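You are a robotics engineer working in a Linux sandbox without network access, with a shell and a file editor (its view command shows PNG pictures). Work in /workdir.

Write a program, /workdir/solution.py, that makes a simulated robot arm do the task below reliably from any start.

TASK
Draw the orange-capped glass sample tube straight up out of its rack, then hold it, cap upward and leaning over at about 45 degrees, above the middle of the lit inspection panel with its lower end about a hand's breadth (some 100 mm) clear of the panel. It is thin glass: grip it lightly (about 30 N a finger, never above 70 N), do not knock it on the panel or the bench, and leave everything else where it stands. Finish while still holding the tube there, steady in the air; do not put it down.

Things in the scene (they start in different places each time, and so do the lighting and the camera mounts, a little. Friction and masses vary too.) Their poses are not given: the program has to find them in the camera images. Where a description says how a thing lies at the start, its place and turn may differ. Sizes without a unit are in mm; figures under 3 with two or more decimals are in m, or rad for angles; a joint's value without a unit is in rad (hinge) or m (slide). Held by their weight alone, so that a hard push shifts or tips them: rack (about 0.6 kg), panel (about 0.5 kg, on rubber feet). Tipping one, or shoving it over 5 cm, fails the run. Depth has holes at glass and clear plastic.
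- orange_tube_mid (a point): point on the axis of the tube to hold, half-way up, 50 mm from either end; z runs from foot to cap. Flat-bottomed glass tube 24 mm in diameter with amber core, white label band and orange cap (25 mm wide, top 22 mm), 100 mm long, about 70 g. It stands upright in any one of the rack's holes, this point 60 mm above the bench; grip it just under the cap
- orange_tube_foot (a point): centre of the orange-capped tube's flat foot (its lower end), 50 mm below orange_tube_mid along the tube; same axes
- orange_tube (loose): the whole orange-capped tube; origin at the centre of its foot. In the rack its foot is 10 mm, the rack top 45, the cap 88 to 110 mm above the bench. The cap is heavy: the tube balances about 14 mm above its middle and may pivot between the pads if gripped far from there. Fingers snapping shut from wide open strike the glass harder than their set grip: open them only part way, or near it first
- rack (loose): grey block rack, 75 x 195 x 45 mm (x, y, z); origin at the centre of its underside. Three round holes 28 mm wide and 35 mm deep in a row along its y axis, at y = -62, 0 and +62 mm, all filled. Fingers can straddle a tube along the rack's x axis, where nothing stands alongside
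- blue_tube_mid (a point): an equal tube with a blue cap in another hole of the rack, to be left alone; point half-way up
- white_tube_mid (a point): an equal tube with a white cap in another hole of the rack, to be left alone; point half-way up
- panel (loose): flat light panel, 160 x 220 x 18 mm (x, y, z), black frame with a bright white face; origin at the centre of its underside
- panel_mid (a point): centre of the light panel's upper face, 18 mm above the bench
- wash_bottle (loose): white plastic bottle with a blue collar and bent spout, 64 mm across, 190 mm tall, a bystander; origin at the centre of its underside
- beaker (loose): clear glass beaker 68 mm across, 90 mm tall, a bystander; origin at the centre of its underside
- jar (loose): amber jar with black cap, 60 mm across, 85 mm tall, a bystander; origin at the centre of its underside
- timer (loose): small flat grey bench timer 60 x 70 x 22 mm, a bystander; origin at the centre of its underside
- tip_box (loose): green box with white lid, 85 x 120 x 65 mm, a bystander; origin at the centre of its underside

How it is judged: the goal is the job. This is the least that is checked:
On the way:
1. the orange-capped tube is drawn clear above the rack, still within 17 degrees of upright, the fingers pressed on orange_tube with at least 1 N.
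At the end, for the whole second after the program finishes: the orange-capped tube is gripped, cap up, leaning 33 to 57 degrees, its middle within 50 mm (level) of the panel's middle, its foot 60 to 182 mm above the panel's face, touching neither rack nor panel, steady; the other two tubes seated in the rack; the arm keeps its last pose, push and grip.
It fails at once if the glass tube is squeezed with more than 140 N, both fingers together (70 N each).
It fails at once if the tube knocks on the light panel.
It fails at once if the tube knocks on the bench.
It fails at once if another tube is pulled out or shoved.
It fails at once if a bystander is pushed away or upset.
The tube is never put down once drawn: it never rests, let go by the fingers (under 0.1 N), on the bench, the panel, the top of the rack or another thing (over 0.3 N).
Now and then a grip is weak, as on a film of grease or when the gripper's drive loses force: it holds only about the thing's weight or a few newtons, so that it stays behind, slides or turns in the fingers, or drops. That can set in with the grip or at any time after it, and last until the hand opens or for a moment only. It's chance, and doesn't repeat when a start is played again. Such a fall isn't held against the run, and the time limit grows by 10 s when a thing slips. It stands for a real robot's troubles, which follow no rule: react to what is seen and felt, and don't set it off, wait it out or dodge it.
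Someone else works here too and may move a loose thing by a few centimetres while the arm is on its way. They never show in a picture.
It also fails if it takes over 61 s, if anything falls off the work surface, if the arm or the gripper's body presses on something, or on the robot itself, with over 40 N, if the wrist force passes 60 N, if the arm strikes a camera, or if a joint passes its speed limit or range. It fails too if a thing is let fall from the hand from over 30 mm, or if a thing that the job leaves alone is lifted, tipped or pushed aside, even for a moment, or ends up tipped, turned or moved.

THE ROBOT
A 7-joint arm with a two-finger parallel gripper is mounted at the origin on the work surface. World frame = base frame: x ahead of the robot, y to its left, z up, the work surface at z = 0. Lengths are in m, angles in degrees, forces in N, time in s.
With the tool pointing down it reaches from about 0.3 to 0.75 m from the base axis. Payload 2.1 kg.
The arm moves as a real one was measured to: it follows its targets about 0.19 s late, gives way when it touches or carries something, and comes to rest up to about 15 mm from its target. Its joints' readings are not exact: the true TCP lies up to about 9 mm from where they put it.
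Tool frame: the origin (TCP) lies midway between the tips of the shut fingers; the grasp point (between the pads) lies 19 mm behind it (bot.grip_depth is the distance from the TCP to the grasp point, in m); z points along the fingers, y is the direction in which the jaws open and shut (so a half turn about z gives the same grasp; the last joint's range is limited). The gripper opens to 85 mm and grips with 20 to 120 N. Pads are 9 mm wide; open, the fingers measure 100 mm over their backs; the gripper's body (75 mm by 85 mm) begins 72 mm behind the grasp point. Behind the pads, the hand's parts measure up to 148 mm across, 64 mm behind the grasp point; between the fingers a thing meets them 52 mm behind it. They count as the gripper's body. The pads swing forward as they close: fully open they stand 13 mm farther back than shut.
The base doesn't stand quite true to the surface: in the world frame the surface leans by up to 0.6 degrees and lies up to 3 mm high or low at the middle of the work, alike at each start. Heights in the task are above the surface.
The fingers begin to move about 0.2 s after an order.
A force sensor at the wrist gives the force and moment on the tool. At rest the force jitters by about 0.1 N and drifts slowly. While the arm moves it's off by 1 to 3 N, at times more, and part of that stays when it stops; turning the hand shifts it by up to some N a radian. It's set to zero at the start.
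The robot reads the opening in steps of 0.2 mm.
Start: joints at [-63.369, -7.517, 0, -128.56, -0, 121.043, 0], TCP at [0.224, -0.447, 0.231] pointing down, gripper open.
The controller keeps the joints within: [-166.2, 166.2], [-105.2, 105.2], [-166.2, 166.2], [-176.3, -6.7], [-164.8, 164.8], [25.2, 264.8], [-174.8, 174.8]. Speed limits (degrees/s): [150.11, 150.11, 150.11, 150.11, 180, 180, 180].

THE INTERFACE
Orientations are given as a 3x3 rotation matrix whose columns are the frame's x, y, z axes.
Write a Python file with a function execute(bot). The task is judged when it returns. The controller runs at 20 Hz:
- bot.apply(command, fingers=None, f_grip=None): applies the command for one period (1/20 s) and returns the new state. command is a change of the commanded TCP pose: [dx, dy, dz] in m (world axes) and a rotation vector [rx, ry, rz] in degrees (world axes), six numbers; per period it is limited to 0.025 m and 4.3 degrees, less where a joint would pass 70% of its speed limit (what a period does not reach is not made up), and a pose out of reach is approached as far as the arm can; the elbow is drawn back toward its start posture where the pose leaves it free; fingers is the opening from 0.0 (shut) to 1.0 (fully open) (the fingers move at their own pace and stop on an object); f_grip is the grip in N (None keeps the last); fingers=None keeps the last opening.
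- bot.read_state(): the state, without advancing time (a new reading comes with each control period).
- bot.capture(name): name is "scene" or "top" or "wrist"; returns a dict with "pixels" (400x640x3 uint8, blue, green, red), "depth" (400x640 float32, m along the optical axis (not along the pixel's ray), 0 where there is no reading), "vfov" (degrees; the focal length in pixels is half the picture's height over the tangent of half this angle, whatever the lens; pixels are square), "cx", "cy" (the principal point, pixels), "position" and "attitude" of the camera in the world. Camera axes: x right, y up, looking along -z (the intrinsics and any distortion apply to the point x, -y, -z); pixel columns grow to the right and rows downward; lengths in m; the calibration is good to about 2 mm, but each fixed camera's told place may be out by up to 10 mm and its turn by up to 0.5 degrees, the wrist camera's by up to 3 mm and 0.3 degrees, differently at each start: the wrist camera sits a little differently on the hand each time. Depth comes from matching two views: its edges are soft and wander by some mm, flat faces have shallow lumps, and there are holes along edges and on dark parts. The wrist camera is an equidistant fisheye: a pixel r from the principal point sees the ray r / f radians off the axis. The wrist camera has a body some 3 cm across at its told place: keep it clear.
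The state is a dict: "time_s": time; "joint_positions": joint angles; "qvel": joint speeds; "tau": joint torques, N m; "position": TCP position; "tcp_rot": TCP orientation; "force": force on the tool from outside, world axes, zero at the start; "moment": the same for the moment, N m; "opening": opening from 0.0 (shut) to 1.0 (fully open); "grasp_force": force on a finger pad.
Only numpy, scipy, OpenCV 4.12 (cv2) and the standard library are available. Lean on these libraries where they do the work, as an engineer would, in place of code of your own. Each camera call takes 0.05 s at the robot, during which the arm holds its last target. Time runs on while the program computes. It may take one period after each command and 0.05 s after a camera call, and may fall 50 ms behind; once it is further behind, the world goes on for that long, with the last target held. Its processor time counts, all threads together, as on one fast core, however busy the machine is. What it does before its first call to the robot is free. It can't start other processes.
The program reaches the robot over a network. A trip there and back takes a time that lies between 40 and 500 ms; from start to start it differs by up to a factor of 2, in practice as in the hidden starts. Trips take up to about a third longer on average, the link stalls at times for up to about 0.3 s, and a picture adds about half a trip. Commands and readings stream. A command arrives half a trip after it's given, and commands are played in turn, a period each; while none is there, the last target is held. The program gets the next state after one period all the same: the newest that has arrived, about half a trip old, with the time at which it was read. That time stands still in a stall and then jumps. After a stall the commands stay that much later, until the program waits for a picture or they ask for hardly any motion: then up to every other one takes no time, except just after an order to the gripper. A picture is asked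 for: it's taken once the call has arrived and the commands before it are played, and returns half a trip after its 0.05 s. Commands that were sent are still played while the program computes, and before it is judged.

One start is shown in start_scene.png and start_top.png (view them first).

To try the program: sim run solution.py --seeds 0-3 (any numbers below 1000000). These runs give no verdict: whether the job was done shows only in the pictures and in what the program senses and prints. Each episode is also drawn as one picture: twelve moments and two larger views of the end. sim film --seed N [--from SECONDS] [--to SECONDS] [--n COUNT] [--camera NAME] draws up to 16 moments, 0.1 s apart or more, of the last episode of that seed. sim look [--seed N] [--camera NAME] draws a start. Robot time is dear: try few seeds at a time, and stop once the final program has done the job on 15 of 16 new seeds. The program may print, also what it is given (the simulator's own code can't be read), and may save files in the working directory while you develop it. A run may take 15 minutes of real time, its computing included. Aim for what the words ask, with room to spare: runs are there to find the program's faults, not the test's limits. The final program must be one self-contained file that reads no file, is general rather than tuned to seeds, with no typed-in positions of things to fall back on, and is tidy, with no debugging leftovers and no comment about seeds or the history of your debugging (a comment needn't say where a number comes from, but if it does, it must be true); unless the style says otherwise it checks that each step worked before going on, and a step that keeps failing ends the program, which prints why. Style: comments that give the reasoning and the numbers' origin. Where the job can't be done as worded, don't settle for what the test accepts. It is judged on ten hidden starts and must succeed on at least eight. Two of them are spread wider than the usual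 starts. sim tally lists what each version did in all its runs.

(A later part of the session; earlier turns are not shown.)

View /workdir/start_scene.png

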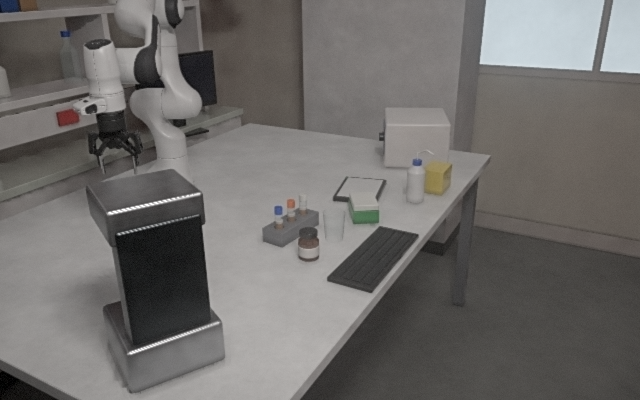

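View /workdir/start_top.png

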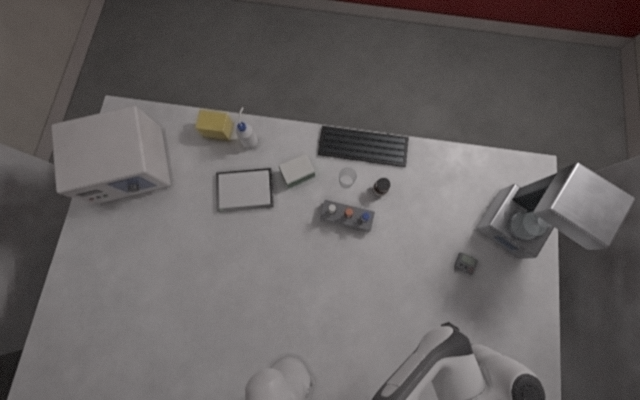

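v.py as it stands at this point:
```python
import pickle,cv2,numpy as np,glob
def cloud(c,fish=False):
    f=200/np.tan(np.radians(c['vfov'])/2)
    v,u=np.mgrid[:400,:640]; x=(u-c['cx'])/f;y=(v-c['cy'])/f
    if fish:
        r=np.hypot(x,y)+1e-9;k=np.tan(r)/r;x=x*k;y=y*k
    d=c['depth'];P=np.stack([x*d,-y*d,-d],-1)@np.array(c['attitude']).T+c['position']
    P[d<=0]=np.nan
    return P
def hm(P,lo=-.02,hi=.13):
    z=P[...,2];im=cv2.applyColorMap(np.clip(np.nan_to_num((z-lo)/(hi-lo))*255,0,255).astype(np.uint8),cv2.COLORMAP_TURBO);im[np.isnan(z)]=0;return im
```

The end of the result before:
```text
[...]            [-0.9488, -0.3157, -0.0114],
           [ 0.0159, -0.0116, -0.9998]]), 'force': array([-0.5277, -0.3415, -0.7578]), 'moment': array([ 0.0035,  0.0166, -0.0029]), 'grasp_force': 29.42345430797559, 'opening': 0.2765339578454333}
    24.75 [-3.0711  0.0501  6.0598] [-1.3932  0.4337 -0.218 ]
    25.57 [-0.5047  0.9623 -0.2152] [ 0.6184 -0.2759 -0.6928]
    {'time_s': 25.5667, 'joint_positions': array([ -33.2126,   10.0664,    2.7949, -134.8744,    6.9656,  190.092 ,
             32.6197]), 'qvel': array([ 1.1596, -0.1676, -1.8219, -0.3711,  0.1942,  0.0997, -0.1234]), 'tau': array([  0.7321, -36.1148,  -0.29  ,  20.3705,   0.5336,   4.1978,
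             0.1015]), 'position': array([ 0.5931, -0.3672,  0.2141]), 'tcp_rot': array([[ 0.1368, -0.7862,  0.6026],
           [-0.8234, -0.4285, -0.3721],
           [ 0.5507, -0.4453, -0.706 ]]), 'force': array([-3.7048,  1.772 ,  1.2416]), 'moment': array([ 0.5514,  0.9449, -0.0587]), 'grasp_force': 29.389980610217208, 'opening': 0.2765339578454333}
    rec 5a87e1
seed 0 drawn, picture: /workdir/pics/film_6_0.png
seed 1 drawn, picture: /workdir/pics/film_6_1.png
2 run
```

```bash
cd /workdir; python3 -c "
from v import *
L,p=pickle.load(open('d/8e0c9b.pk','rb'))
L2,q=pickle.load(open('d/5a87e1.pk','rb'))
cv2.imwrite('m.png',np.vstack([np.hstack([p[i][1]['pixels'],q[i][1]['pixels']]) for i in (2,3,5,6,8)]))
"
```

View /workdir/m.png

View /workdir/pics/film_6_0.png

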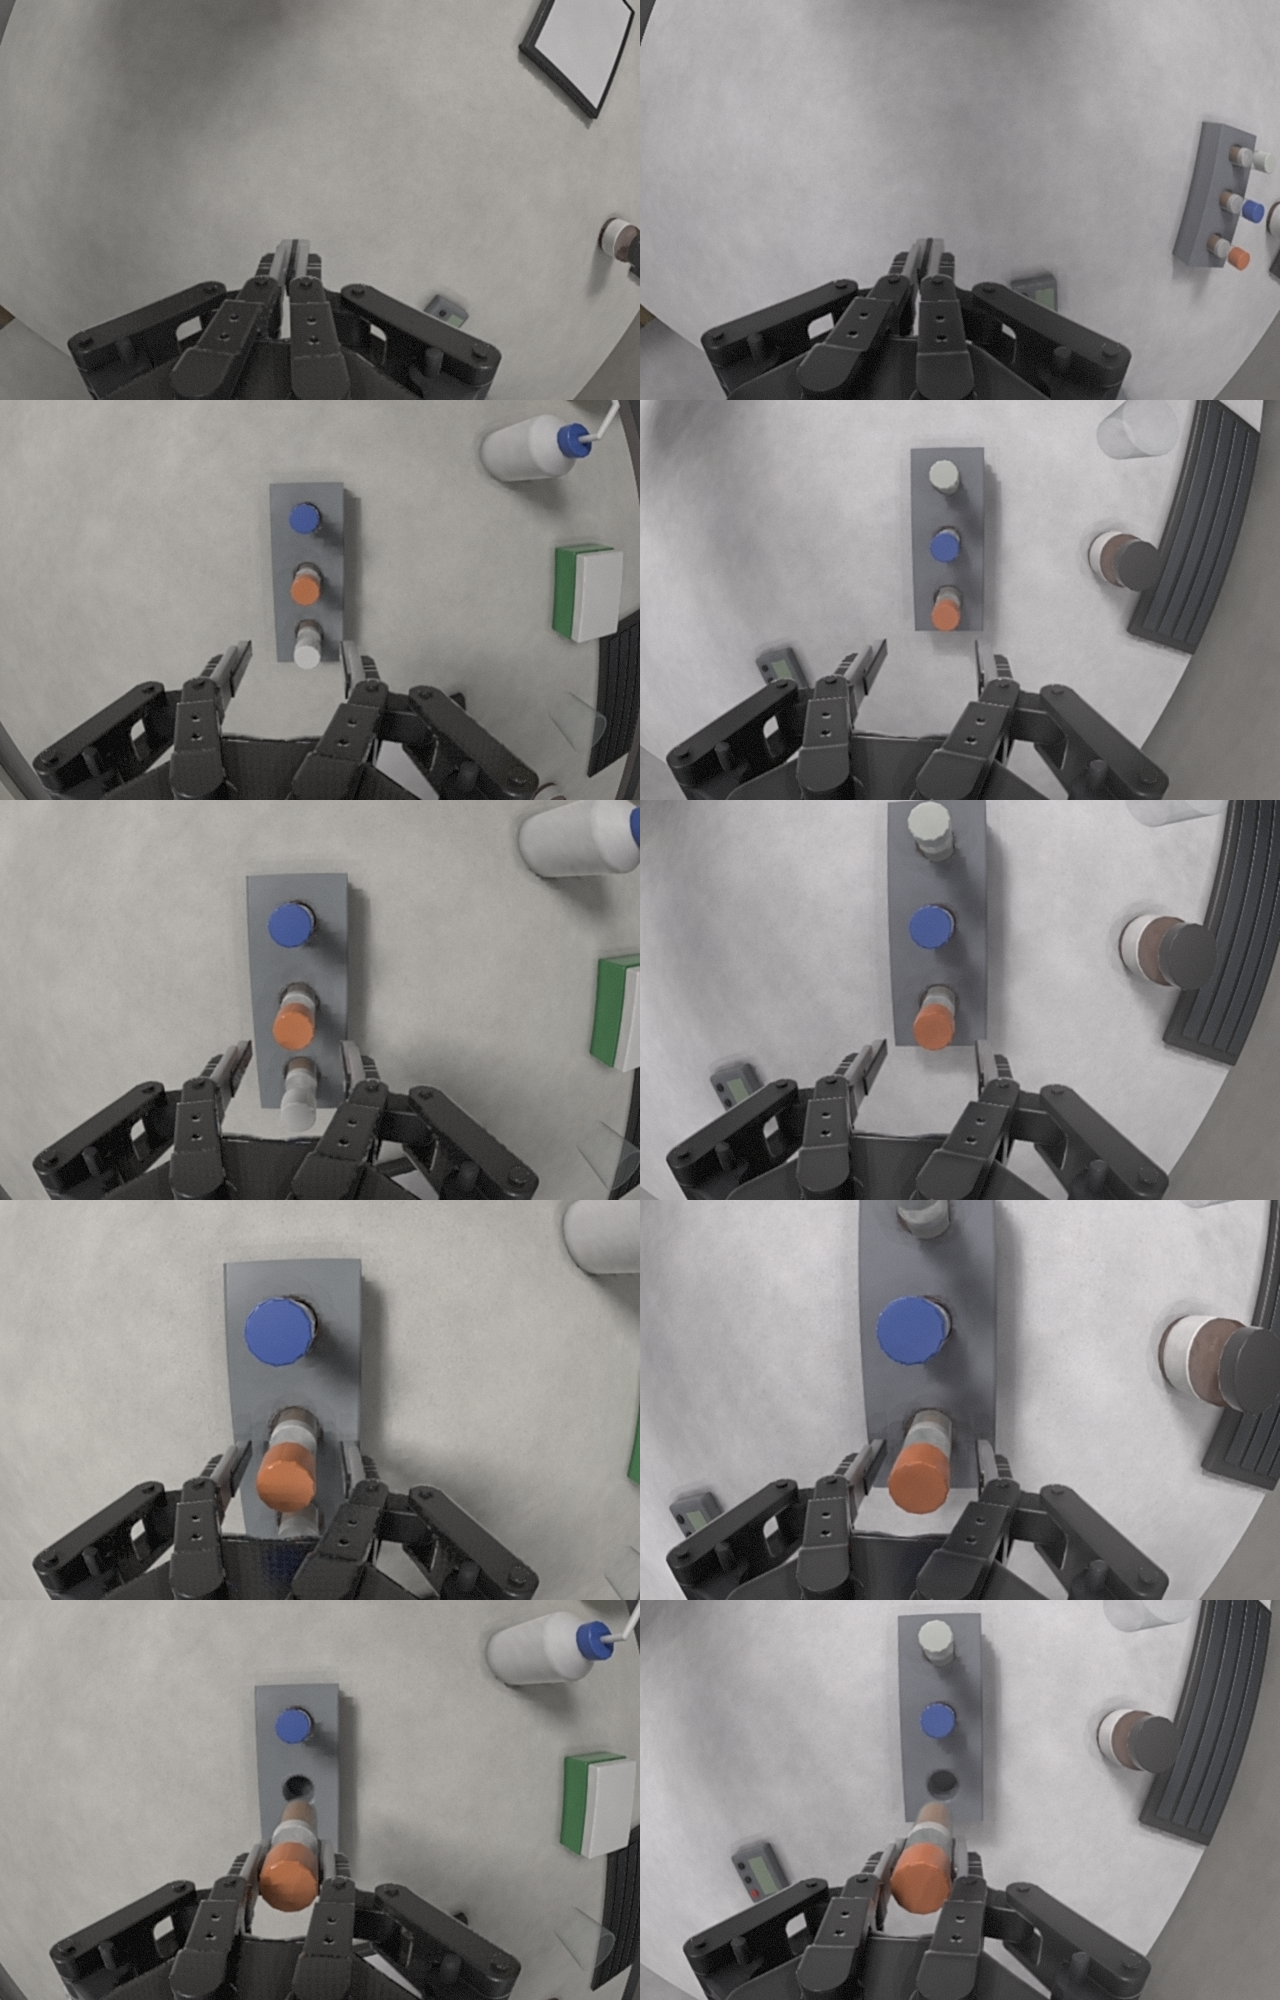

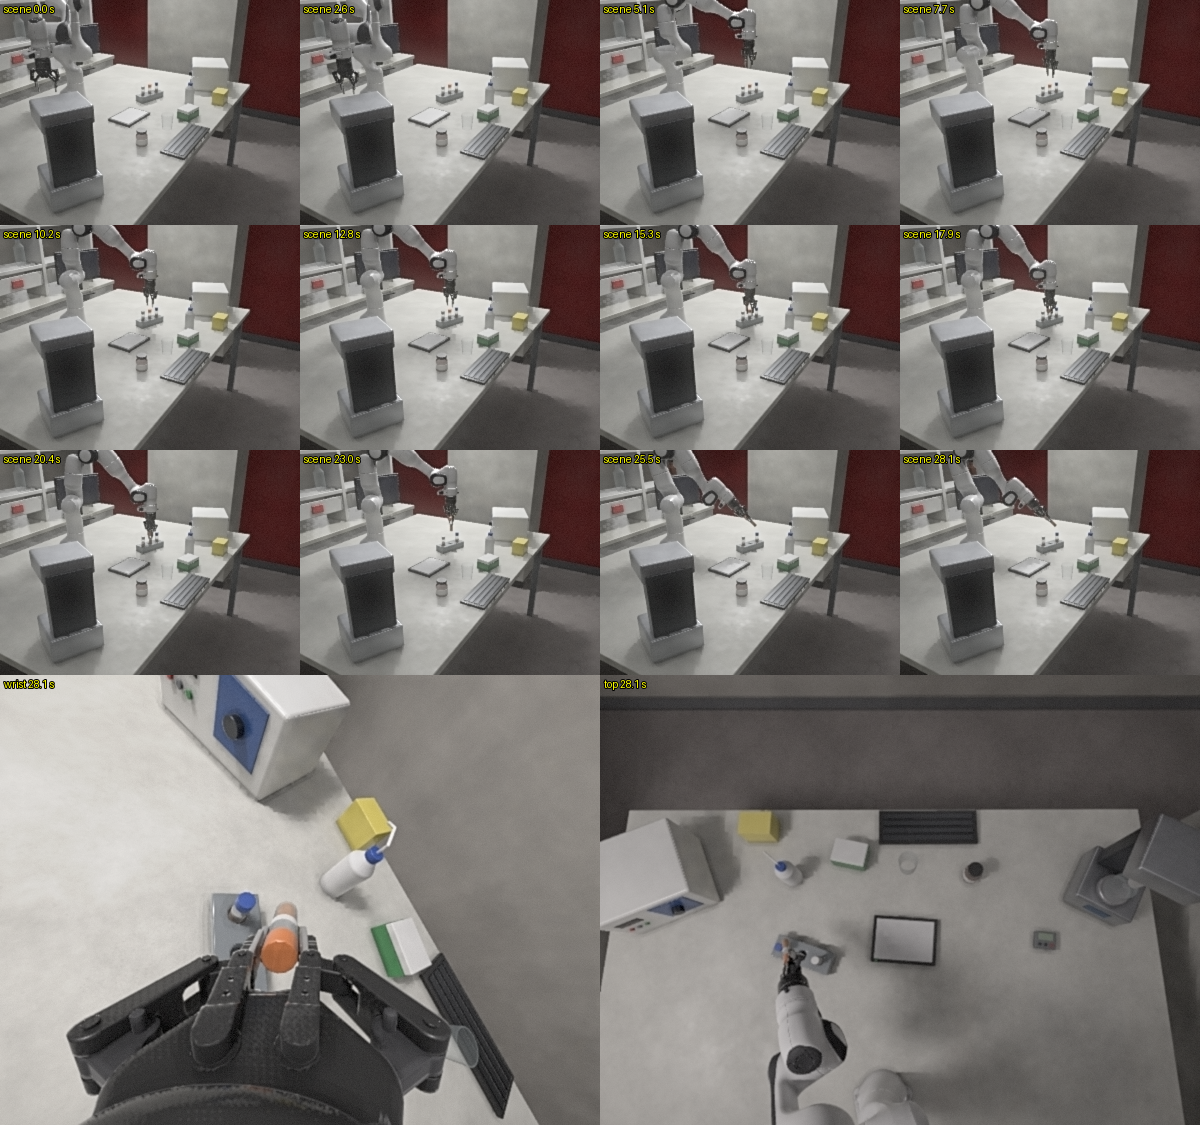

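```bash
cd /workdir; cat > a.py <<'E'
from v import *
np.set_printoptions(precision=1,suppress=True,linewidth=160)
rows=[]
for k in ('8e0c9b','5a87e1'):
    L,p=pickle.load(open(f'd/{k}.pk','rb'))
    def tool(i):
        n,c,s=p[i];return (cloud(c,1)-s['position'])@s['tcp_rot']*1000
    ims=[]
    for i in (1,2,3,7):
        T=tool(i);Q=T[(T[...,2]<20)&(T[...,2]>-70)&(abs(T[...,1])<60)&(abs(T[...,0])<30)]
        a=np.zeros((400,320,3),np.uint8)
        if i in(3,2):
          print(k,i,p[i][2]['opening'])
          for z in range(5,-50,-5):
            q=Q[(Q[:,2]<z)&(Q[:,2]>z-5)]
            for q in (q[q[:,1]<0],q[q[:,1]>0]):
              if len(q)>3:print(z,len(q),np.percentile(q[:,0],[5,25,50,95]),np.percentile(q[:,1],[5,50,95]),end=' | ')
            print()
        ims.append(cv2.resize(p[i][1]['pixels'][220:320,200:400],None,fx=2.4,fy=2.4,interpolation=cv2.INTER_CUBIC))
    rows.append(np.vstack(ims))
    cmd=np.cumsum([l[0] for l in L],0)[:,:3]+L[0][2]['position']
    for i,l in enumerate(L):
        s=l[2]
        if 13<s['time_s']<22 and i%3==0: print('%.2f'%s['time_s'],cmd[i]*1000,s['position']*1000,s['force'],'%.3f %.1f'%(s['opening'],s['grasp_force']),l[1])
cv2.imwrite('m.png',cv2.resize(np.hstack(rows),None,fx=1.5,fy=1.5))
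E
python3 a.py
```

View /workdir/m.png

```text
8e0c9b 2 0.0
5 7 [-2.3 -1.8 -1.5  6.4] [-12.4  -3.6  -1.4] | 
0 26 [-3.8 -3.6 -3.4  4.9] [-11.9  -5.4  -0.7] | 0 11 [-3.3 -2.8 -2.8 -2.3] [0.6 1.9 4.2] | 
-5 53 [-3.9 -3.6 -3.4  2.7] [-13.2  -3.8  -0.3] | -5 27 [-3.4 -3.1 -3.   5. ] [ 0.3  2.4 14.5] | 
-10 43 [-5.5 -3.9 -3.6  1.1] [-12.4  -3.1  -0.5] | -10 23 [-5.  -3.6 -3.3 21.4] [ 0.2  1.7 33.6] | 
-15 62 [-7.2 -4.8 -3.6 -2.8] [-9.7 -3.3 -0.4] | -15 29 [-6.7 -4.8 -3.5 18.2] [ 0.1  1.8 25.1] | 
-20 82 [-8.2 -7.7 -4.1 -2.4] [-15.1  -5.3  -0.4] | -20 60 [-8.  -7.6 -4.6 17. ] [ 0.3  2.8 37.7] | 
-25 138 [-8.2 -7.3 -5.5 -2.6] [-13.4  -6.9  -0.7] | -25 103 [-8.3 -7.7 -5.9 12.8] [ 0.6  4.2 11. ] | 
-30 159 [-7.8 -6.9 -5.7 -2.2] [-15.1  -8.   -0.8] | -30 130 [-8.3 -7.6 -5.8  5.1] [ 0.5  4.6 13. ] | 
-35 190 [-8.  -6.9 -5.7 -1.4] [-14.2  -7.4  -0.6] | -35 197 [-8.2 -7.3 -5.5  5.5] [ 0.3  2.9 11.1] | 
-40 200 [-8.1 -6.5 -5.8  3.1] [-15.1  -8.1  -0.5] | -40 168 [-8.1 -7.4 -5.9  3. ] [ 1.1  4.1 18.3] | 
-45 152 [-8.3 -7.7 -6.   1.2] [-15.1  -8.7  -1.4] | -45 122 [-7.7 -7.2 -6.3  9.9] [ 0.9  4.1 26.9] | 
8e0c9b 3 0.5508196721311475
5 12 [-0.8  0.2  1.6  5.9] [-33.6 -25.9 -25.9] | 5 8 [ 1.7  7.4 12.5 27.2] [24.5 28.  34.9] | 
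0 19 [-3.3 -2.6 -1.6  8.5] [-33.3 -27.1 -25.6] | 0 9 [-1.8  1.9  6.2 17.9] [22.8 23.4 32.5] | 
-5 41 [-3.5 -3.2 -3.   3.1] [-31.2 -28.5 -25.9] | -5 53 [-3.5 -3.2 -2.6 14.5] [22.  23.7 28.8] | 
-10 38 [-4.3 -3.4 -3.2  9.5] [-34.8 -27.4 -25.6] | -10 74 [-3.7 -3.4 -3.1  4.4] [21.7 22.6 27.3] | 
-15 53 [-4.4 -3.4 -2.8  4.2] [-36.9 -27.1 -25.4] | -15 76 [-4.1 -3.3 -2.8 11.7] [21.5 23.4 34.3] | 
-20 70 [-7.8 -5.2 -3.3 12.2] [-39.5 -28.  -25.6] | -20 97 [-7.7 -3.7 -2.9  8.8] [21.3 23.1 30.8] | 
-25 104 [-8.3 -7.6 -5.1  5.6] [-38.4 -28.8 -25.7] | -25 141 [-8.1 -6.3 -3.5  5.5] [21.3 24.6 35.1] | 
-30 151 [-8.1 -7.  -5.9  7.5] [-37.7 -30.  -25.6] | -30 184 [-8.  -6.6 -4.8  3.7] [21.4 24.8 33.7] | 
-35 183 [-8.3 -6.9 -5.8  6.3] [-37.9 -30.4 -25.9] | -35 226 [-8.2 -6.4 -5.1  9.4] [21.3 24.8 35.2] | 
-40 227 [-8.2 -6.6 -5.5  5. ] [-37.9 -29.1 -25.9] | -40 250 [-8.2 -6.3 -4.4  7. ] [21.3 24.7 34. ] | 
-45 193 [-8.3 -7.5 -6.1  2.5] [-37.6 -29.8 -26. ] | -45 335 [-8.2 -5.9 -1.8  6.6] [21.4 24.5 33.1] | 
13.12 [441.3 262.6 140. ] [440.4 260.7 134.6] [ 4.8 -3.1 -0. ] 0.551 0.0 None
13.51 [441.3 262.6 139.9] [440.4 260.7 134.6] [ 4.8 -3.  -0.1] 0.551 0.0 None
13.67 [441.3 262.6 137.6] [440.4 260.7 134.6] [ 4.9 -3.  -0.1] 0.551 0.0 None
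13.82 [441.3 262.6 131.6] [440.4 260.7 134.6] [ 4.9 -3.1 -0.1] 0.551 0.0 None
13.97 [441.3 262.6 121.9] [440.8 260.8 134.6] [ 4.5 -3.1  0.3] 0.551 0.0 None
14.10 [441.3 262.6 109.7] [440.6 260.7 132.9] [ 4.4 -2.7  1. ] 0.551 0.0 None
14.28 [441.2 262.6  96.8] [439.5 260.3 124.4] [ 4.7 -3.5  0.3] 0.551 0.0 None
14.42 [441.2 262.6  85.3] [438.7 260.1 113. ] [ 5.  -3.1 -0.1] 0.551 0.0 None
14.54 [441.2 262.6  76.8] [438.4 260.1 102. ] [ 4.9 -3.3 -0. ] 0.551 0.0 None
14.72 [441.2 262.6  72.1] [438.2 260.2  87.7] [ 4.6 -3.7 -0.2] 0.551 0.0 None
14.87 [441.2 262.6  70.8] [438.2 260.3  78.3] [ 4.3 -3.3 -1.1] 0.551 0.0 None
15.02 [441.2 262.6  70.8] [438.4 260.5  72.8] [ 4.2 -3.5 -0.7] 0.551 0.0 None
15.17 [441.2 262.6  70.8] [438.5 260.6  71. ] [ 4.4 -2.9 -0.1] 0.551 0.0 None
15.31 [441.2 262.6  70.8] [438.7 260.7  71. ] [ 4.5 -3.  -0. ] 0.551 0.0 None
15.47 [441.2 262.6  70.8] [438.7 260.7  71. ] [ 4.7 -3.2 -0. ] 0.551 0.0 None
15.62 [441.2 262.6  70.8] [438.8 260.7  71. ] [ 4.8 -3.2  0.2] 0.551 0.0 None
15.77 [442.5 263.6  66. ] [438.8 260.7  71. ] [ 4.7 -3.3  0.2] 0.551 0.0 None
15.92 [442.6 263.8  65.5] [438.8 260.6  71. ] [ 4.7 -3.2  0.1] 0.551 0.0 None
16.04 [442.6 263.8  65.5] [438.5 260.6  69.5] [ 5.  -3.5  0.2] 0.551 0.0 None
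16.21 [442.6 263.8  65.5] [438.1 260.4  66.7] [ 4.7 -3.4 -0.4] 0.551 0.0 None
16.36 [442.6 263.8  65.5] [438.  260.3  65.8] [ 4.8 -3.  -0.1] 0.551 0.0 None
16.52 [443.7 264.6  65.4] [438.1 260.3  65.8] [ 4.5 -2.9  0.2] 0.551 0.0 None
16.67 [444.7 265.4  65.4] [438.1 260.2  65.8] [ 4.7 -3.   0. ] 0.551 0.0 None
16.81 [444.7 265.4  65.4] [438.1 260.3  65.8] [ 4.4 -2.8 -0.1] 0.551 0.0 None
16.98 [444.7 265.4  65.4] [438.2 260.2  65.8] [ 4.6 -3.1  0. ] 0.551 0.0 None
17.12 [444.7 265.4  65.4] [438.2 260.2  65.8] [ 4.7 -3.   0.1] 0.551 0.0 None
17.48 [444.7 265.4  65.4] [438.2 260.2  65.8] [ 4.6 -3.  -0.2] 0.551 0.0 0.36
17.63 [444.7 265.4  65.4] [438.2 260.2  65.8] [ 4.7 -3.  -0.1] 0.551 0.0 0.36
17.78 [444.7 265.4  65.4] [438.2 260.2  65.8] [ 4.7 -3.1 -0.1] 0.495 0.0 0.36
17.91 [444.7 265.4  65.4] [438.2 260.1  65.8] [ 4.5 -3.  -0.1] 0.360 0.0 0.36
18.08 [444.7 265.4  65.4] [438.2 260.1  65.8] [ 4.7 -3.1 -0.2] 0.360 0.0 0
18.23 [444.7 265.4  65.4] [438.2 260.1  65.8] [ 4.6 -3.3 -0. ] 0.360 0.0 0
18.38 [444.7 265.4  65.4] [438.5 260.3  65.9] [ 4.4 -3.   1.2] 0.277 29.5 0
18.53 [444.7 265.4  65.4] [438.5 260.4  65.9] [ 4.6 -3.1  0.3] 0.277 29.3 0
18.67 [444.7 265.4  65.4] [438.5 260.4  65.9] [ 4.3 -3.1  0.3] 0.277 29.3 0
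18.83 [444.7 265.4  65.4] [438.5 260.4  65.9] [ 4.4 -3.   0.4] 0.277 29.3 0
18.99 [444.7 265.4  65.4] [438.5 260.4  65.9] [ 4.5 -3.3  0.3] 0.277 29.3 0
19.14 [444.7 265.4  65.4] [438.5 260.4  65.9] [ 4.3 -3.2  0.3] 0.277 29.3 0
19.51 [444.7 265.4  65.5] [438.5 260.4  65.9] [ 4.5 -3.2  0.4] 0.277 29.3 None
19.68 [444.7 265.4  67.5] [438.5 260.4  65.9] [ 4.5 -3.1  0.4] 0.277 29.3 None
19.81 [444.7 265.4  72.9] [438.5 260.4  65.9] [ 4.8 -3.1  0. ] 0.277 29.3 None
19.98 [444.7 265.4  82.5] [438.8 260.4  66.1] [ 4.6 -3.5 -0.9] 0.277 29.3 None
20.12 [444.7 265.4  96. ] [440.2 261.3  67.2] [ 3.4 -3.5 -0.8] 0.277 29.5 None
20.27 [444.7 265.4 112.4] [441.2 261.9  70.6] [ 3.7 -4.3 -1.6] 0.277 29.5 None
20.43 [444.7 265.4 130.4] [442.2 262.3  81.2] [ 3.4 -3.4 -1.4] 0.277 29.5 None
20.57 [444.7 265.4 148.4] [443.4 262.8  98. ] [ 3.9 -3.8 -1.1] 0.277 29.5 None
20.73 [444.7 265.4 164.8] [446.3 264.3 119.5] [ 3.8 -2.9 -2. ] 0.277 29.4 None
20.88 [444.7 265.4 178.3] [447.6 264.9 138.3] [ 5.4 -3.6 -0.4] 0.277 29.4 None
21.02 [444.7 265.4 187.9] [447.7 264.7 154.6] [ 4.4 -2.9 -0.4] 0.277 29.4 None
21.18 [444.7 265.4 193.3] [447.4 264.5 169.5] [ 4.9 -3.5 -0.2] 0.277 29.4 None
21.32 [444.7 265.4 195.2] [447.2 264.3 179. ] [ 4.4 -2.6 -0.8] 0.277 29.4 None
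21.46 [444.7 265.4 195.4] [447.1 264.2 184.8] [ 4.5 -2.8 -0.6] 0.277 29.4 None
21.62 [444.7 265.4 195.4] [446.9 264.1 187.2] [ 4.8 -3.  -0.6] 0.277 29.4 None
21.78 [444.7 265.4 195.4] [446.8 263.9 187.2] [ 4.9 -2.9 -0.7] 0.277 29.4 None
21.92 [444.7 265.4 195.4] [446.7 263.9 187.2] [ 4.7 -2.9 -0.5] 0.277 29.4 None
5a87e1 2 0.0
5 5 [-2.1 -2.1 -1.2 21.4] [-28.9  -5.3  -3.1] | 5 6 [-2.9 -2.1 -0.9  5.2] [ 0.7  3.8 15.8] | 
0 11 [-3.6 -3.5 -3.4 -2.8] [-5.3 -2.9 -0.5] | 0 23 [-3.9 -3.8 -3.7  3.2] [ 0.7  5.  11.7] | 
-5 29 [-4.3 -3.8 -3.6  4.9] [-9.6 -4.1 -0.8] | -5 63 [-4.3 -4.  -3.7  1.2] [0.2 3.3 9.2] | 
-10 22 [-6.  -5.4 -4.1  4.8] [-12.   -4.5  -0.2] | -10 43 [-4.5 -3.9 -3.5 -1.5] [ 0.8  3.2 10.9] | 
-15 33 [-7.7 -6.6 -4.1  0. ] [-10.6  -4.1  -0.2] | -15 52 [-7.  -4.2 -3.6 -2.8] [ 0.2  2.8 11.7] | 
-20 56 [-8.4 -8.1 -7.2 -1.2] [-11.9  -4.   -0.4] | -20 82 [-8.2 -7.3 -3.9 14.5] [ 0.5  4.  15.6] | 
-25 101 [-8.5 -8.  -6.6  8.2] [-17.   -5.9  -0.5] | -25 130 [-8.4 -7.1 -6.1 -2.9] [ 0.8  5.1 12.2] | 
-30 146 [-8.2 -7.3 -6.5  5.3] [-12.4  -7.4  -0.7] | -30 180 [-8.2 -6.7 -6.   0.8] [ 0.7  5.6 15.1] | 
-35 136 [-8.4 -7.8 -6.3 -3.3] [-12.1  -6.2  -0.6] | -35 197 [-8.1 -6.7 -5.2  6.7] [ 1.2  4.9 13.8] | 
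-40 148 [-8.4 -7.7 -6.5 -1.6] [-12.5  -7.4  -0.7] | -40 233 [-8.3 -7.1 -6.   5.7] [ 0.9  5.9 13.8] | 
-45 113 [-8.6 -8.  -6.8  0.5] [-16.   -6.5  -1.8] | -45 153 [-8.1 -7.4 -6.2 11.2] [ 1.2  5.6 31.7] | 
5a87e1 3 0.5508196721311475
5 12 [-1.  -0.7  0.1 26.7] [-43.2 -25.  -23.2] | 5 12 [-1.   0.9  6.4 16.1] [26.  31.  56.7] | 
0 15 [-3.5 -2.5 -0.3 21.1] [-42.5 -26.4 -23.2] | 0 16 [-2.  -1.4 -0.1 13.9] [24.5 26.1 37.3] | 
-5 41 [-4.  -3.8 -3.5  1.7] [-29.2 -25.5 -23. ] | -5 66 [-3.9 -3.5 -2.4 10.1] [24.1 25.2 30.7] | 
-10 31 [-4.7 -4.1 -3.8  1.2] [-34.8 -24.7 -22.7] | -10 81 [-4.1 -3.7 -3.2  6.7] [24.1 25.6 32.5] | 
-15 46 [-6.3 -4.3 -3.9  9.8] [-34.  -24.4 -22.9] | -15 92 [-4.6 -4.  -2.6  5.8] [24.2 25.2 36.9] | 
-20 59 [-8.5 -7.1 -3.7  5.2] [-31.7 -25.2 -22.9] | -20 94 [-7.5 -4.1 -3.3  3.8] [24.2 25.7 32.5] | 
-25 98 [-8.8 -8.5 -6.  -0.2] [-34.3 -26.3 -23.4] | -25 140 [-8.3 -6.7 -3.6  4.7] [24.4 27.1 37.6] | 
-30 139 [-8.4 -7.8 -6.3 -2. ] [-35.9 -27.7 -22.8] | -30 188 [-8.5 -6.9 -5.2  3.1] [24.6 27.6 36.4] | 
-35 189 [-8.5 -7.4 -6.1  1.7] [-35.2 -27.8 -23. ] | -35 200 [-8.1 -6.7 -5.4  3.2] [24.3 27.6 36.4] | 
-40 201 [-8.5 -7.5 -6.2  1.9] [-35.1 -27.1 -22.8] | -40 263 [-8.3 -6.6 -4.2  7.2] [24.2 27.5 35.8] | 
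-45 194 [-8.7 -7.7 -6.6  2.2] [-35.8 -27.8 -23. ] | -45 323 [-8.  -6.4 -2.1  5.7] [24.3 27.6 35.4] | 
13.34 [ 596.2 -365.9  137.4] [ 593.6 -365.8  135.7] [-0.5 -0.1  0.2] 0.551 0.0 None
13.50 [ 596.2 -365.9  135.1] [ 593.6 -365.8  135.7] [-0.6 -0.4  0.1] 0.551 0.0 None
13.65 [ 596.2 -366.   129. ] [ 593.6 -365.8  135.5] [-0.3 -0.3  0.1] 0.551 0.0 None
13.80 [ 596.1 -366.   119. ] [ 593.1 -365.4  133.5] [-0.4 -0.7  0.2] 0.551 0.0 None
13.95 [ 596.  -366.1  106.5] [ 591.8 -364.6  128.2] [-0.9 -0.1  0.1] 0.551 0.0 None
14.10 [ 596.  -366.2   93.3] [ 590.7 -363.8  119.1] [-0.6 -0.1  0.6] 0.551 0.0 None
14.25 [ 595.9 -366.3   81.4] [ 591.5 -364.2  106.9] [-0.5 -0.9  1.4] 0.551 0.0 None
14.39 [ 595.8 -366.4   72.7] [ 592.5 -364.7   94. ] [-0.5 -0.4  0.4] 0.551 0.0 None
14.54 [ 595.8 -366.4   67.9] [ 592.9 -365.    81.4] [-0.5  0.1 -0.3] 0.551 0.0 None
14.70 [ 595.8 -366.4   66.5] [ 593.1 -365.2   71.9] [ 0.1 -0.4 -0.4] 0.551 0.0 None
14.85 [ 595.8 -366.4   66.5] [ 593.3 -365.4   67.5] [-0.5 -0.3  0.2] 0.551 0.0 None
15.00 [ 595.8 -366.4   66.5] [ 593.4 -365.5   66.7] [-0.4 -0.5  0.1] 0.551 0.0 None
15.15 [ 595.8 -366.4   66.5] [ 593.6 -365.6   66.7] [-0.6 -0.5 -0.3] 0.551 0.0 None
15.30 [ 595.8 -366.4   66.5] [ 593.6 -365.6   66.7] [-0.7 -0.3 -0.1] 0.551 0.0 None
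15.45 [ 595.8 -366.4   66.5] [ 593.6 -365.6   66.7] [-0.4 -0.6 -0. ] 0.551 0.0 None
15.53 [ 594.9 -367.    64. ] [ 593.6 -365.6   66.7] [-0.5 -0.4 -0.1] 0.551 0.0 None
15.75 [ 594.8 -367.1   63.7] [ 594.  -365.8   66.8] [-0.7 -0.  -0.3] 0.551 0.0 None
15.90 [ 594.8 -367.1   63.7] [ 596.1 -367.4   64.6] [-0.3 -0.5 -0.3] 0.551 0.0 None
16.05 [ 594.8 -367.1   63.7] [ 595.5 -367.5   61.2] [-0.8 -0.4 -0.3] 0.551 0.0 None
16.18 [ 594.8 -367.1   63.7] [ 595.3 -367.5   60.4] [-0.7 -0.4  0.1] 0.551 0.0 None
16.34 [ 593.4 -366.4   65.5] [ 595.5 -367.6   60.5] [-0.5 -0.5  0.1] 0.551 0.0 None
16.50 [ 592.  -365.7   67.2] [ 595.6 -367.6   60.5] [-0.6 -0.5  0.1] 0.551 0.0 None
16.65 [ 592.  -365.7   67.2] [ 595.5 -367.7   60.7] [-0.5 -0.4  0.1] 0.551 0.0 None
16.79 [ 592.  -365.7   67.2] [ 595.1 -367.6   61.3] [-0.7 -0.3  0.2] 0.551 0.0 None
16.95 [ 592.  -365.7   67.2] [ 594.9 -367.5   61.8] [-0.8 -0.6  0.3] 0.551 0.0 None
17.30 [ 592.  -365.7   67.2] [ 594.7 -367.4   61.7] [-0.8 -0.2 -0. ] 0.551 0.0 0.36
17.44 [ 592.  -365.7   67.2] [ 594.7 -367.4   61.7] [-0.6 -0.4  0.1] 0.551 0.0 0.36
17.59 [ 592.  -365.7   67.2] [ 594.7 -367.4   61.7] [-0.4 -0.3  0. ] 0.465 0.0 0.36
17.75 [ 592.  -365.7   67.2] [ 594.7 -367.4   61.7] [-0.3 -0.6  0.2] 0.360 0.0 0.36
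17.90 [ 592.  -365.7   67.2] [ 594.7 -367.4   61.7] [-0.5 -0.3 -0.2] 0.360 0.0 0
18.05 [ 592.  -365.7   67.2] [ 594.7 -367.4   61.7] [-0.6 -0.3  0.2] 0.360 0.0 0
18.20 [ 592.  -365.7   67.2] [ 594.7 -367.5   61.8] [-0.5 -0.4 -0.4] 0.277 29.3 0
18.35 [ 592.  -365.7   67.2] [ 594.6 -367.4   61.7] [-0.4 -0.5  0. ] 0.277 29.3 0
18.50 [ 592.  -365.7   67.2] [ 594.6 -367.4   61.7] [-0.7 -0.5  0.2] 0.277 29.3 0
18.65 [ 592.  -365.7   67.2] [ 594.6 -367.4   61.8] [-0.6 -0.3  0.1] 0.277 29.3 0
18.80 [ 592.  -365.7   67.2] [ 594.6 -367.4   61.7] [-0.6 -0.6 -0. ] 0.277 29.3 0
18.95 [ 592.  -365.7   67.2] [ 594.6 -367.4   61.7] [-0.4 -0.3 -0.1] 0.277 29.3 0
19.27 [ 592.  -365.7   67.4] [ 594.6 -367.4   61.7] [-0.6 -0.5 -0. ] 0.277 29.3 None
19.43 [ 592.  -365.7   69.3] [ 594.6 -367.4   61.7] [-0.6 -0.4  0.1] 0.277 29.3 None
19.58 [ 592.  -365.7   74.7] [ 594.6 -367.4   61.8] [-0.5 -0.4 -0.6] 0.277 29.3 None
19.73 [ 592.  -365.7   84.3] [ 594.9 -367.6   62.6] [-0.7 -0.6 -0.9] 0.277 29.3 None
19.88 [ 592.  -365.7   97.8] [ 596.2 -368.5   66.9] [-1.1  0.  -1. ] 0.277 29.6 None
20.03 [ 592.  -365.7  114.2] [ 596.9 -369.    75.1] [-1.9  0.4 -1.3] 0.277 29.5 None
20.18 [ 592.  -365.7  132.2] [ 596.7 -369.    88.3] [-1.   0.2 -0.6] 0.277 29.5 None
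20.32 [ 592.  -365.7  150.2] [ 596.2 -368.9  104.7] [-0.3 -0.6 -0.8] 0.277 29.4 None
20.48 [ 592.  -365.7  166.6] [ 595.3 -368.4  125. ] [-0.3 -0.3 -1.5] 0.277 29.4 None
20.63 [ 592.  -365.7  180.1] [ 594.6 -368.2  143.9] [-1.  -0.9 -0.6] 0.277 29.4 None
20.78 [ 592.  -365.7  189.7] [ 594.2 -368.1  160.4] [-0.6 -0.7 -0. ] 0.277 29.4 None
20.93 [ 592.  -365.7  195.1] [ 594.  -368.   173.6] [-0.5 -0.9 -0.6] 0.277 29.4 None
21.07 [ 592.  -365.7  197.1] [ 593.9 -368.   181.9] [-0.8 -0.5 -0.1] 0.277 29.4 None
21.23 [ 592.  -365.7  197.2] [ 593.8 -368.1  187.3] [-0.8 -0.5 -1.1] 0.277 29.4 None
21.38 [ 592.  -365.7  197.2] [ 593.8 -368.1  188.7] [-0.5 -0.4 -0.7] 0.277 29.4 None
21.51 [ 592.  -365.7  197.2] [ 593.7 -368.   188.7] [-0.7 -0.3 -0.8] 0.277 29.4 None
21.68 [ 592.  -365.7  197.2] [ 593.6 -368.   188.6] [-0.5 -0.2 -0.5] 0.277 29.4 None
21.83 [ 592.  -365.7  197.2] [ 593.6 -368.   188.6] [-0.6 -0.3 -0.5] 0.277 29.4 None
```

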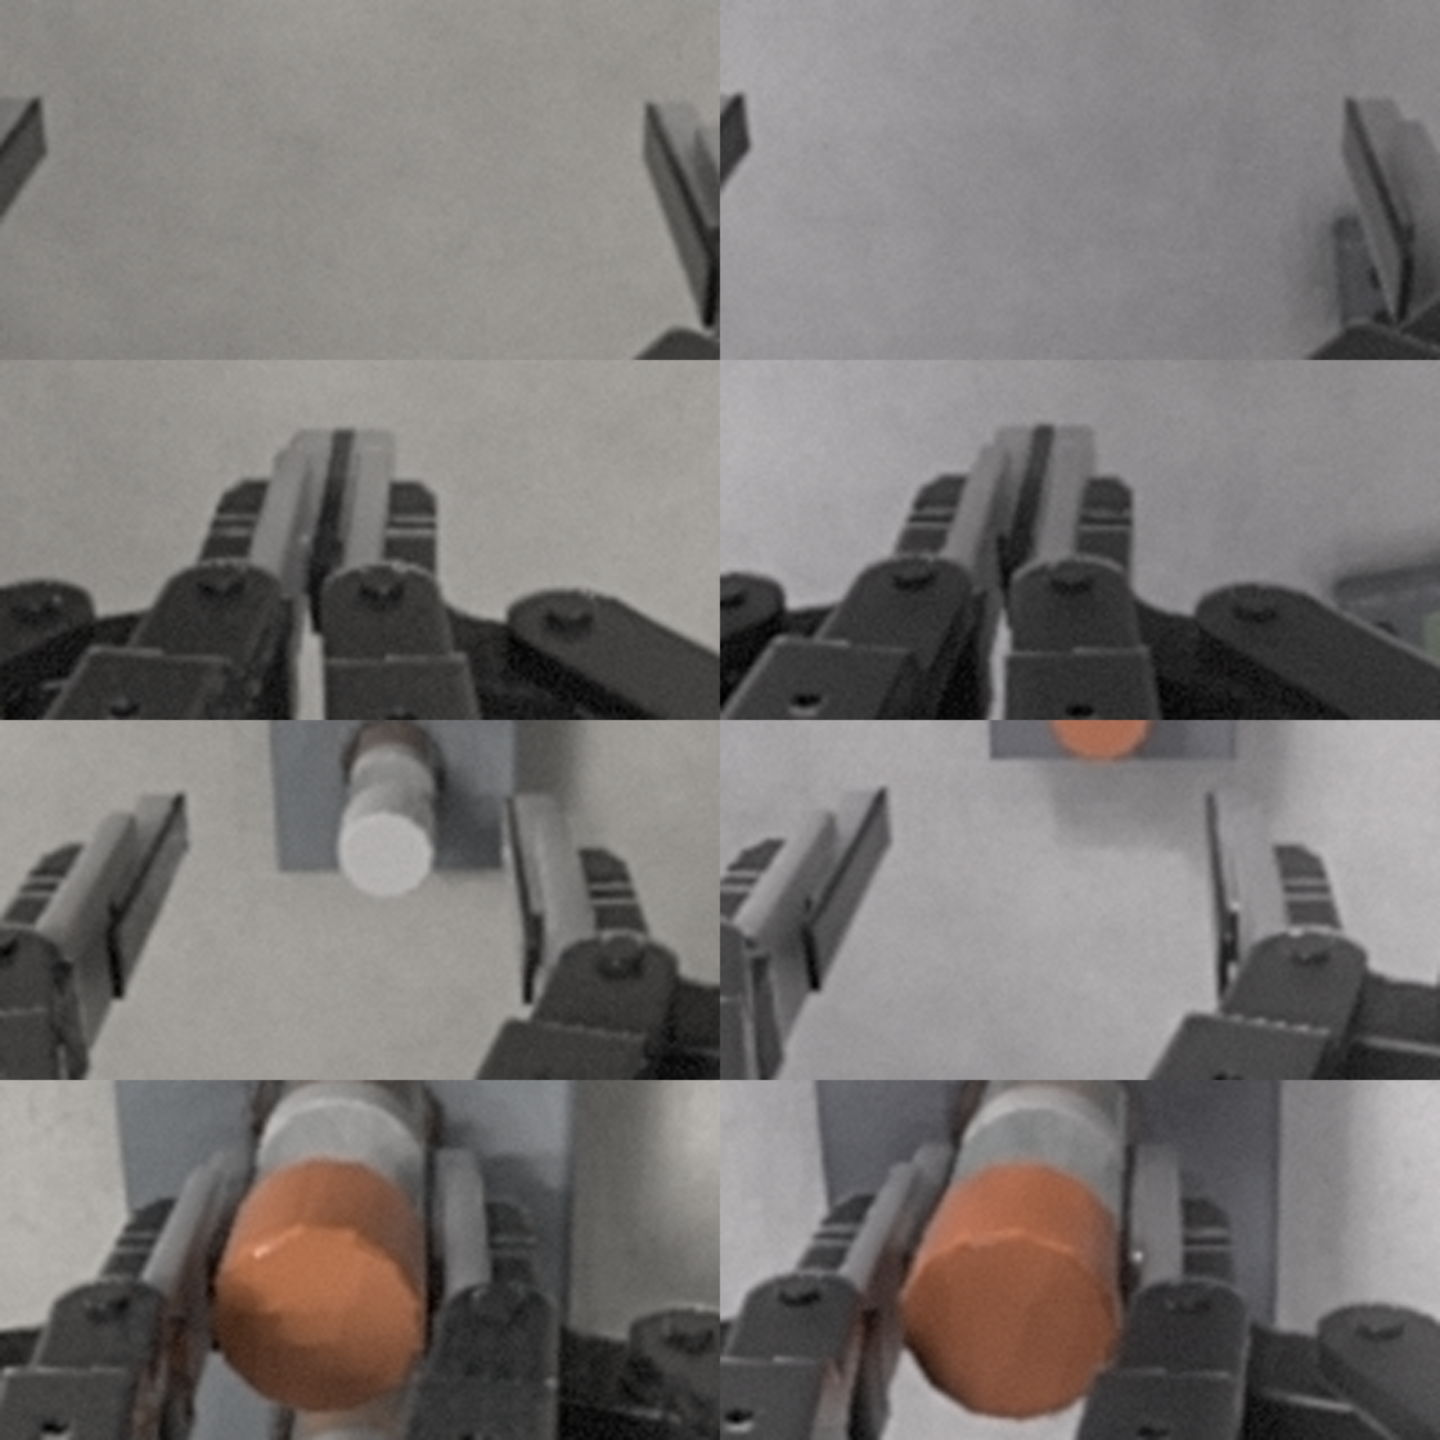

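```bash
cd /workdir; cat > k.py <<'E'
import numpy as np
from scipy.spatial.transform import Rotation as Ro
DH=[(0,.333,0),(0,0,-90),(0,.316,90),(.0825,0,90),(-.0825,.384,-90),(0,0,90),(.088,0,90)]
def fk(q,L=.107):
    T=np.eye(4);o=[];z=[]
    for (a,d,al),t in zip(DH,np.radians(q)):
        ca,sa=np.cos(np.radians(al)),np.sin(np.radians(al));c,s=np.cos(t),np.sin(t)
        T=T@np.array([[c,-s,0,a],[s*ca,c*ca,-sa,-sa*d],[s*sa,c*sa,ca,ca*d],[0,0,0,1]]);o.append(T[:3,3]);z.append(T[:3,2])
    p=T[:3,3]+L*T[:3,2];o=np.array(o);z=np.array(z)
    return p,T[:3,:3],np.vstack([np.cross(z,p-o).T,z.T])
E
cat > a.py <<'E'
from v import *;from k import *
np.set_printoptions(precision=2,suppress=True,linewidth=160)
for k in ('8e0c9b','5a87e1'):
    L,p=pickle.load(open(f'd/{k}.pk','rb'))
    s=L[0][2];pp,R,J=fk(s['joint_positions']);d=R.T@(s['position']-pp);print(d*1000,R.T@s['tcp_rot'])
    P,Rc,_=fk([-63.369,-7.517,0,-128.56,0,121.043,0],.107+d[2]);print(P*1000)
    for i,l in enumerate(L):
        P=P+l[0][:3];Rc=Ro.from_rotvec(l[0][3:],degrees=True).as_matrix()@Rc
        s=l[2]
        if i>8 and not any(np.any(m[0]) for m in L[i-8:i+1]) and (i+1==len(L) or np.any(L[i+1][0])):
            J=fk(s['joint_positions'],.107+d[2])[2]
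            e=np.r_[P-s['position'],Ro.from_matrix(Rc@s['tcp_rot'].T).as_rotvec()]
            print('%.1f'%s['time_s'],s['joint_positions'],np.degrees(np.linalg.lstsq(np.delete(J,2,1),e)[0]),e[:3]*1000)
E
python3 a.py
```

```text
[  0.    -0.   191.43] [[ 1.  0.  0.]
 [ 0.  1. -0.]
 [-0.  0.  1.]]
[ 224.12 -446.96  231.31]
1.9 [ -63.37   -7.31    0.   -128.54    0.    121.04   -0.  ] [-0.   -0.21 -0.02 -0.    0.   -0.  ] [ 0.12 -0.23  1.67]
5.6 [ -12.79   -8.29   42.05 -127.16    6.91  119.87  134.22] [ 0.31  0.61  0.83 -1.1   0.48  1.34] [6.69 3.51 3.37]
6.4 [  -2.09   -6.77   32.02 -126.73    4.27  120.86  136.74] [ 0.29  0.61  0.92 -1.14  0.47  1.34] [7.36 3.42 3.49]
8.6 [  14.05    2.71   16.7  -131.92   -0.64  134.22  140.39] [ 0.23 -0.5  -0.43 -1.1   1.01  1.39] [3.36 0.5  2.72]
9.4 [  18.16    2.71   12.61 -132.39   -0.64  134.84  140.41] [ 0.22 -1.37 -1.18 -1.09  1.12  1.4 ] [ 0.84 -1.55  5.03]
10.1 [  21.06    2.09    9.71 -132.92   -0.64  134.92  140.41] [ 0.21 -1.62 -1.4  -0.98  1.13  1.32] [-0.18 -1.82  5.74]
11.6 [  24.3     2.07    6.46 -132.95   -0.64  135.    140.41] [ 0.22 -1.32 -1.01 -0.99  0.96  1.33] [ 1.03 -0.6   5.85]
12.4 [  25.72    2.07    5.04 -132.95   -0.64  135.    140.41] [ 0.21 -1.3  -0.84 -0.66  0.81  1.09] [1.15 0.51 6.71]
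13.2 [  26.8     2.02    3.96 -132.95   -0.64  135.    140.41] [ 0.2  -1.23 -0.67 -0.25  0.67  0.81] [1.03 1.65 7.11]
15.6 [  28.62    8.79    2.08 -135.51   -0.64  144.58  140.41] [ 0.19 -0.27 -0.42 -0.9   1.14  1.33] [2.56 1.68 1.4 ]
16.4 [  28.99    9.45    1.73 -135.51   -0.64  145.    140.41] [ 0.19  0.12  0.16 -0.78  0.91  1.25] [4.69 3.29 1.34]
19.2 [  29.64    9.47    1.1  -135.47   -0.64  145.04  140.41] [ 0.18  0.49  0.7  -0.46  0.64  1.03] [6.37 4.79 1.17]
22.1 [  29.87   -2.17    0.94 -129.6    -0.64  128.44  140.41] [ 0.18 -0.86  0.58  0.15 -1.51  0.49] [-1.86  1.24  9.84]
25.2 [  26.11  -16.91    4.48 -168.2    -1.8   195.89  141.96] [ 0.57 -0.2  -0.32  1.47  1.5  -0.53] [1.14 2.   6.17]
26.0 [  26.95  -16.91    2.75 -168.35   -3.16  196.29  142.82] [-1.17 -1.63 -0.89 -4.95  0.95  4.37] [-3.36  2.71 10.38]
[  0.    -0.   191.43] [[ 1.  0.  0.]
 [-0.  1. -0.]
 [-0.  0.  1.]]
[ 224.12 -446.96  231.31]
1.9 [ -63.37   -7.31   -0.   -128.54   -0.    121.04   -0.  ] [ 0.   -0.21 -0.02  0.    0.    0.  ] [ 0.12 -0.23  1.67]
5.5 [-36.5   23.12   7.33 -88.96  -2.89 112.49  42.33] [ 0.22  0.73  1.85 -0.42 -1.58  0.9 ] [ 1.95 -1.06  4.28]
6.4 [-34.59  23.91   5.27 -87.12  -2.89 110.92  42.61] [ 0.16  0.8   1.95  0.22 -1.62  0.87] [3.11 0.77 4.22]
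8.5 [-32.44  29.69   2.64 -91.83  -2.47 120.16  42.61] [ 0.03 -0.6  -0.66  0.6   0.92  0.49] [3.01 1.44 3.2 ]
9.3 [-32.28  29.69   2.4  -92.84  -1.46 122.44  42.61] [-0.04 -1.7  -1.91  0.71  1.14 -0.03] [-1.17  3.33  6.78]
10.1 [-32.13  28.61   2.17 -93.93  -1.3  122.53  42.61] [-0.07 -1.71 -2.01  0.78  1.21 -0.62] [-1.64  3.46  6.09]
11.5 [-32.2   29.33   0.85 -92.47  -1.   122.59  41.68] [-0.18  0.67  1.53  1.18 -0.73 -1.47] [ 5.55 -1.17  3.07]
12.2 [-32.28  31.77   0.85 -89.2   -0.65 121.51  40.41] [-0.26  0.68  1.88  1.29 -1.64 -1.6 ] [ 3.3  -0.41  4.28]
13.0 [-32.34  31.79   0.85 -88.75  -0.51 120.56  40.25] [-0.28  0.65  1.72  1.27 -1.53 -1.56] [ 2.7  -0.3   3.59]
15.4 [-32.37  37.89   0.85 -89.03  -0.48 125.66  40.09] [-0.3  -0.34 -0.54  1.16  1.02 -1.52] [ 2.31 -1.07  1.48]
16.2 [-32.37  37.89   0.78 -90.34  -0.48 128.2   40.09] [-0.29 -1.19 -1.47  1.08  1.13 -1.43] [-0.51  0.26  4.97]
19.0 [-32.37  37.58   0.75 -90.68  -0.48 128.31  40.09] [-0.26 -1.74 -2.06  0.98  1.12 -1.29] [-2.48  1.46  7.13]
21.9 [-32.37  28.12   0.75 -86.88  -0.48 116.12  40.09] [-0.27 -0.67  0.55  1.06 -1.49 -1.18] [-1.54  2.01 10.24]
24.8 [ -42.06   11.16   11.77 -134.33    7.51  190.01   32.62] [-0.49 -1.55 -1.28 -2.27  0.91  1.64] [-3.58  0.31 11.03]
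25.6 [ -33.21   10.07    2.79 -134.87    6.97  190.09   32.62] [ 0.56 -1.62 -1.24  2.99  0.8  -2.03] [-4.09  1.28 10.81]
```

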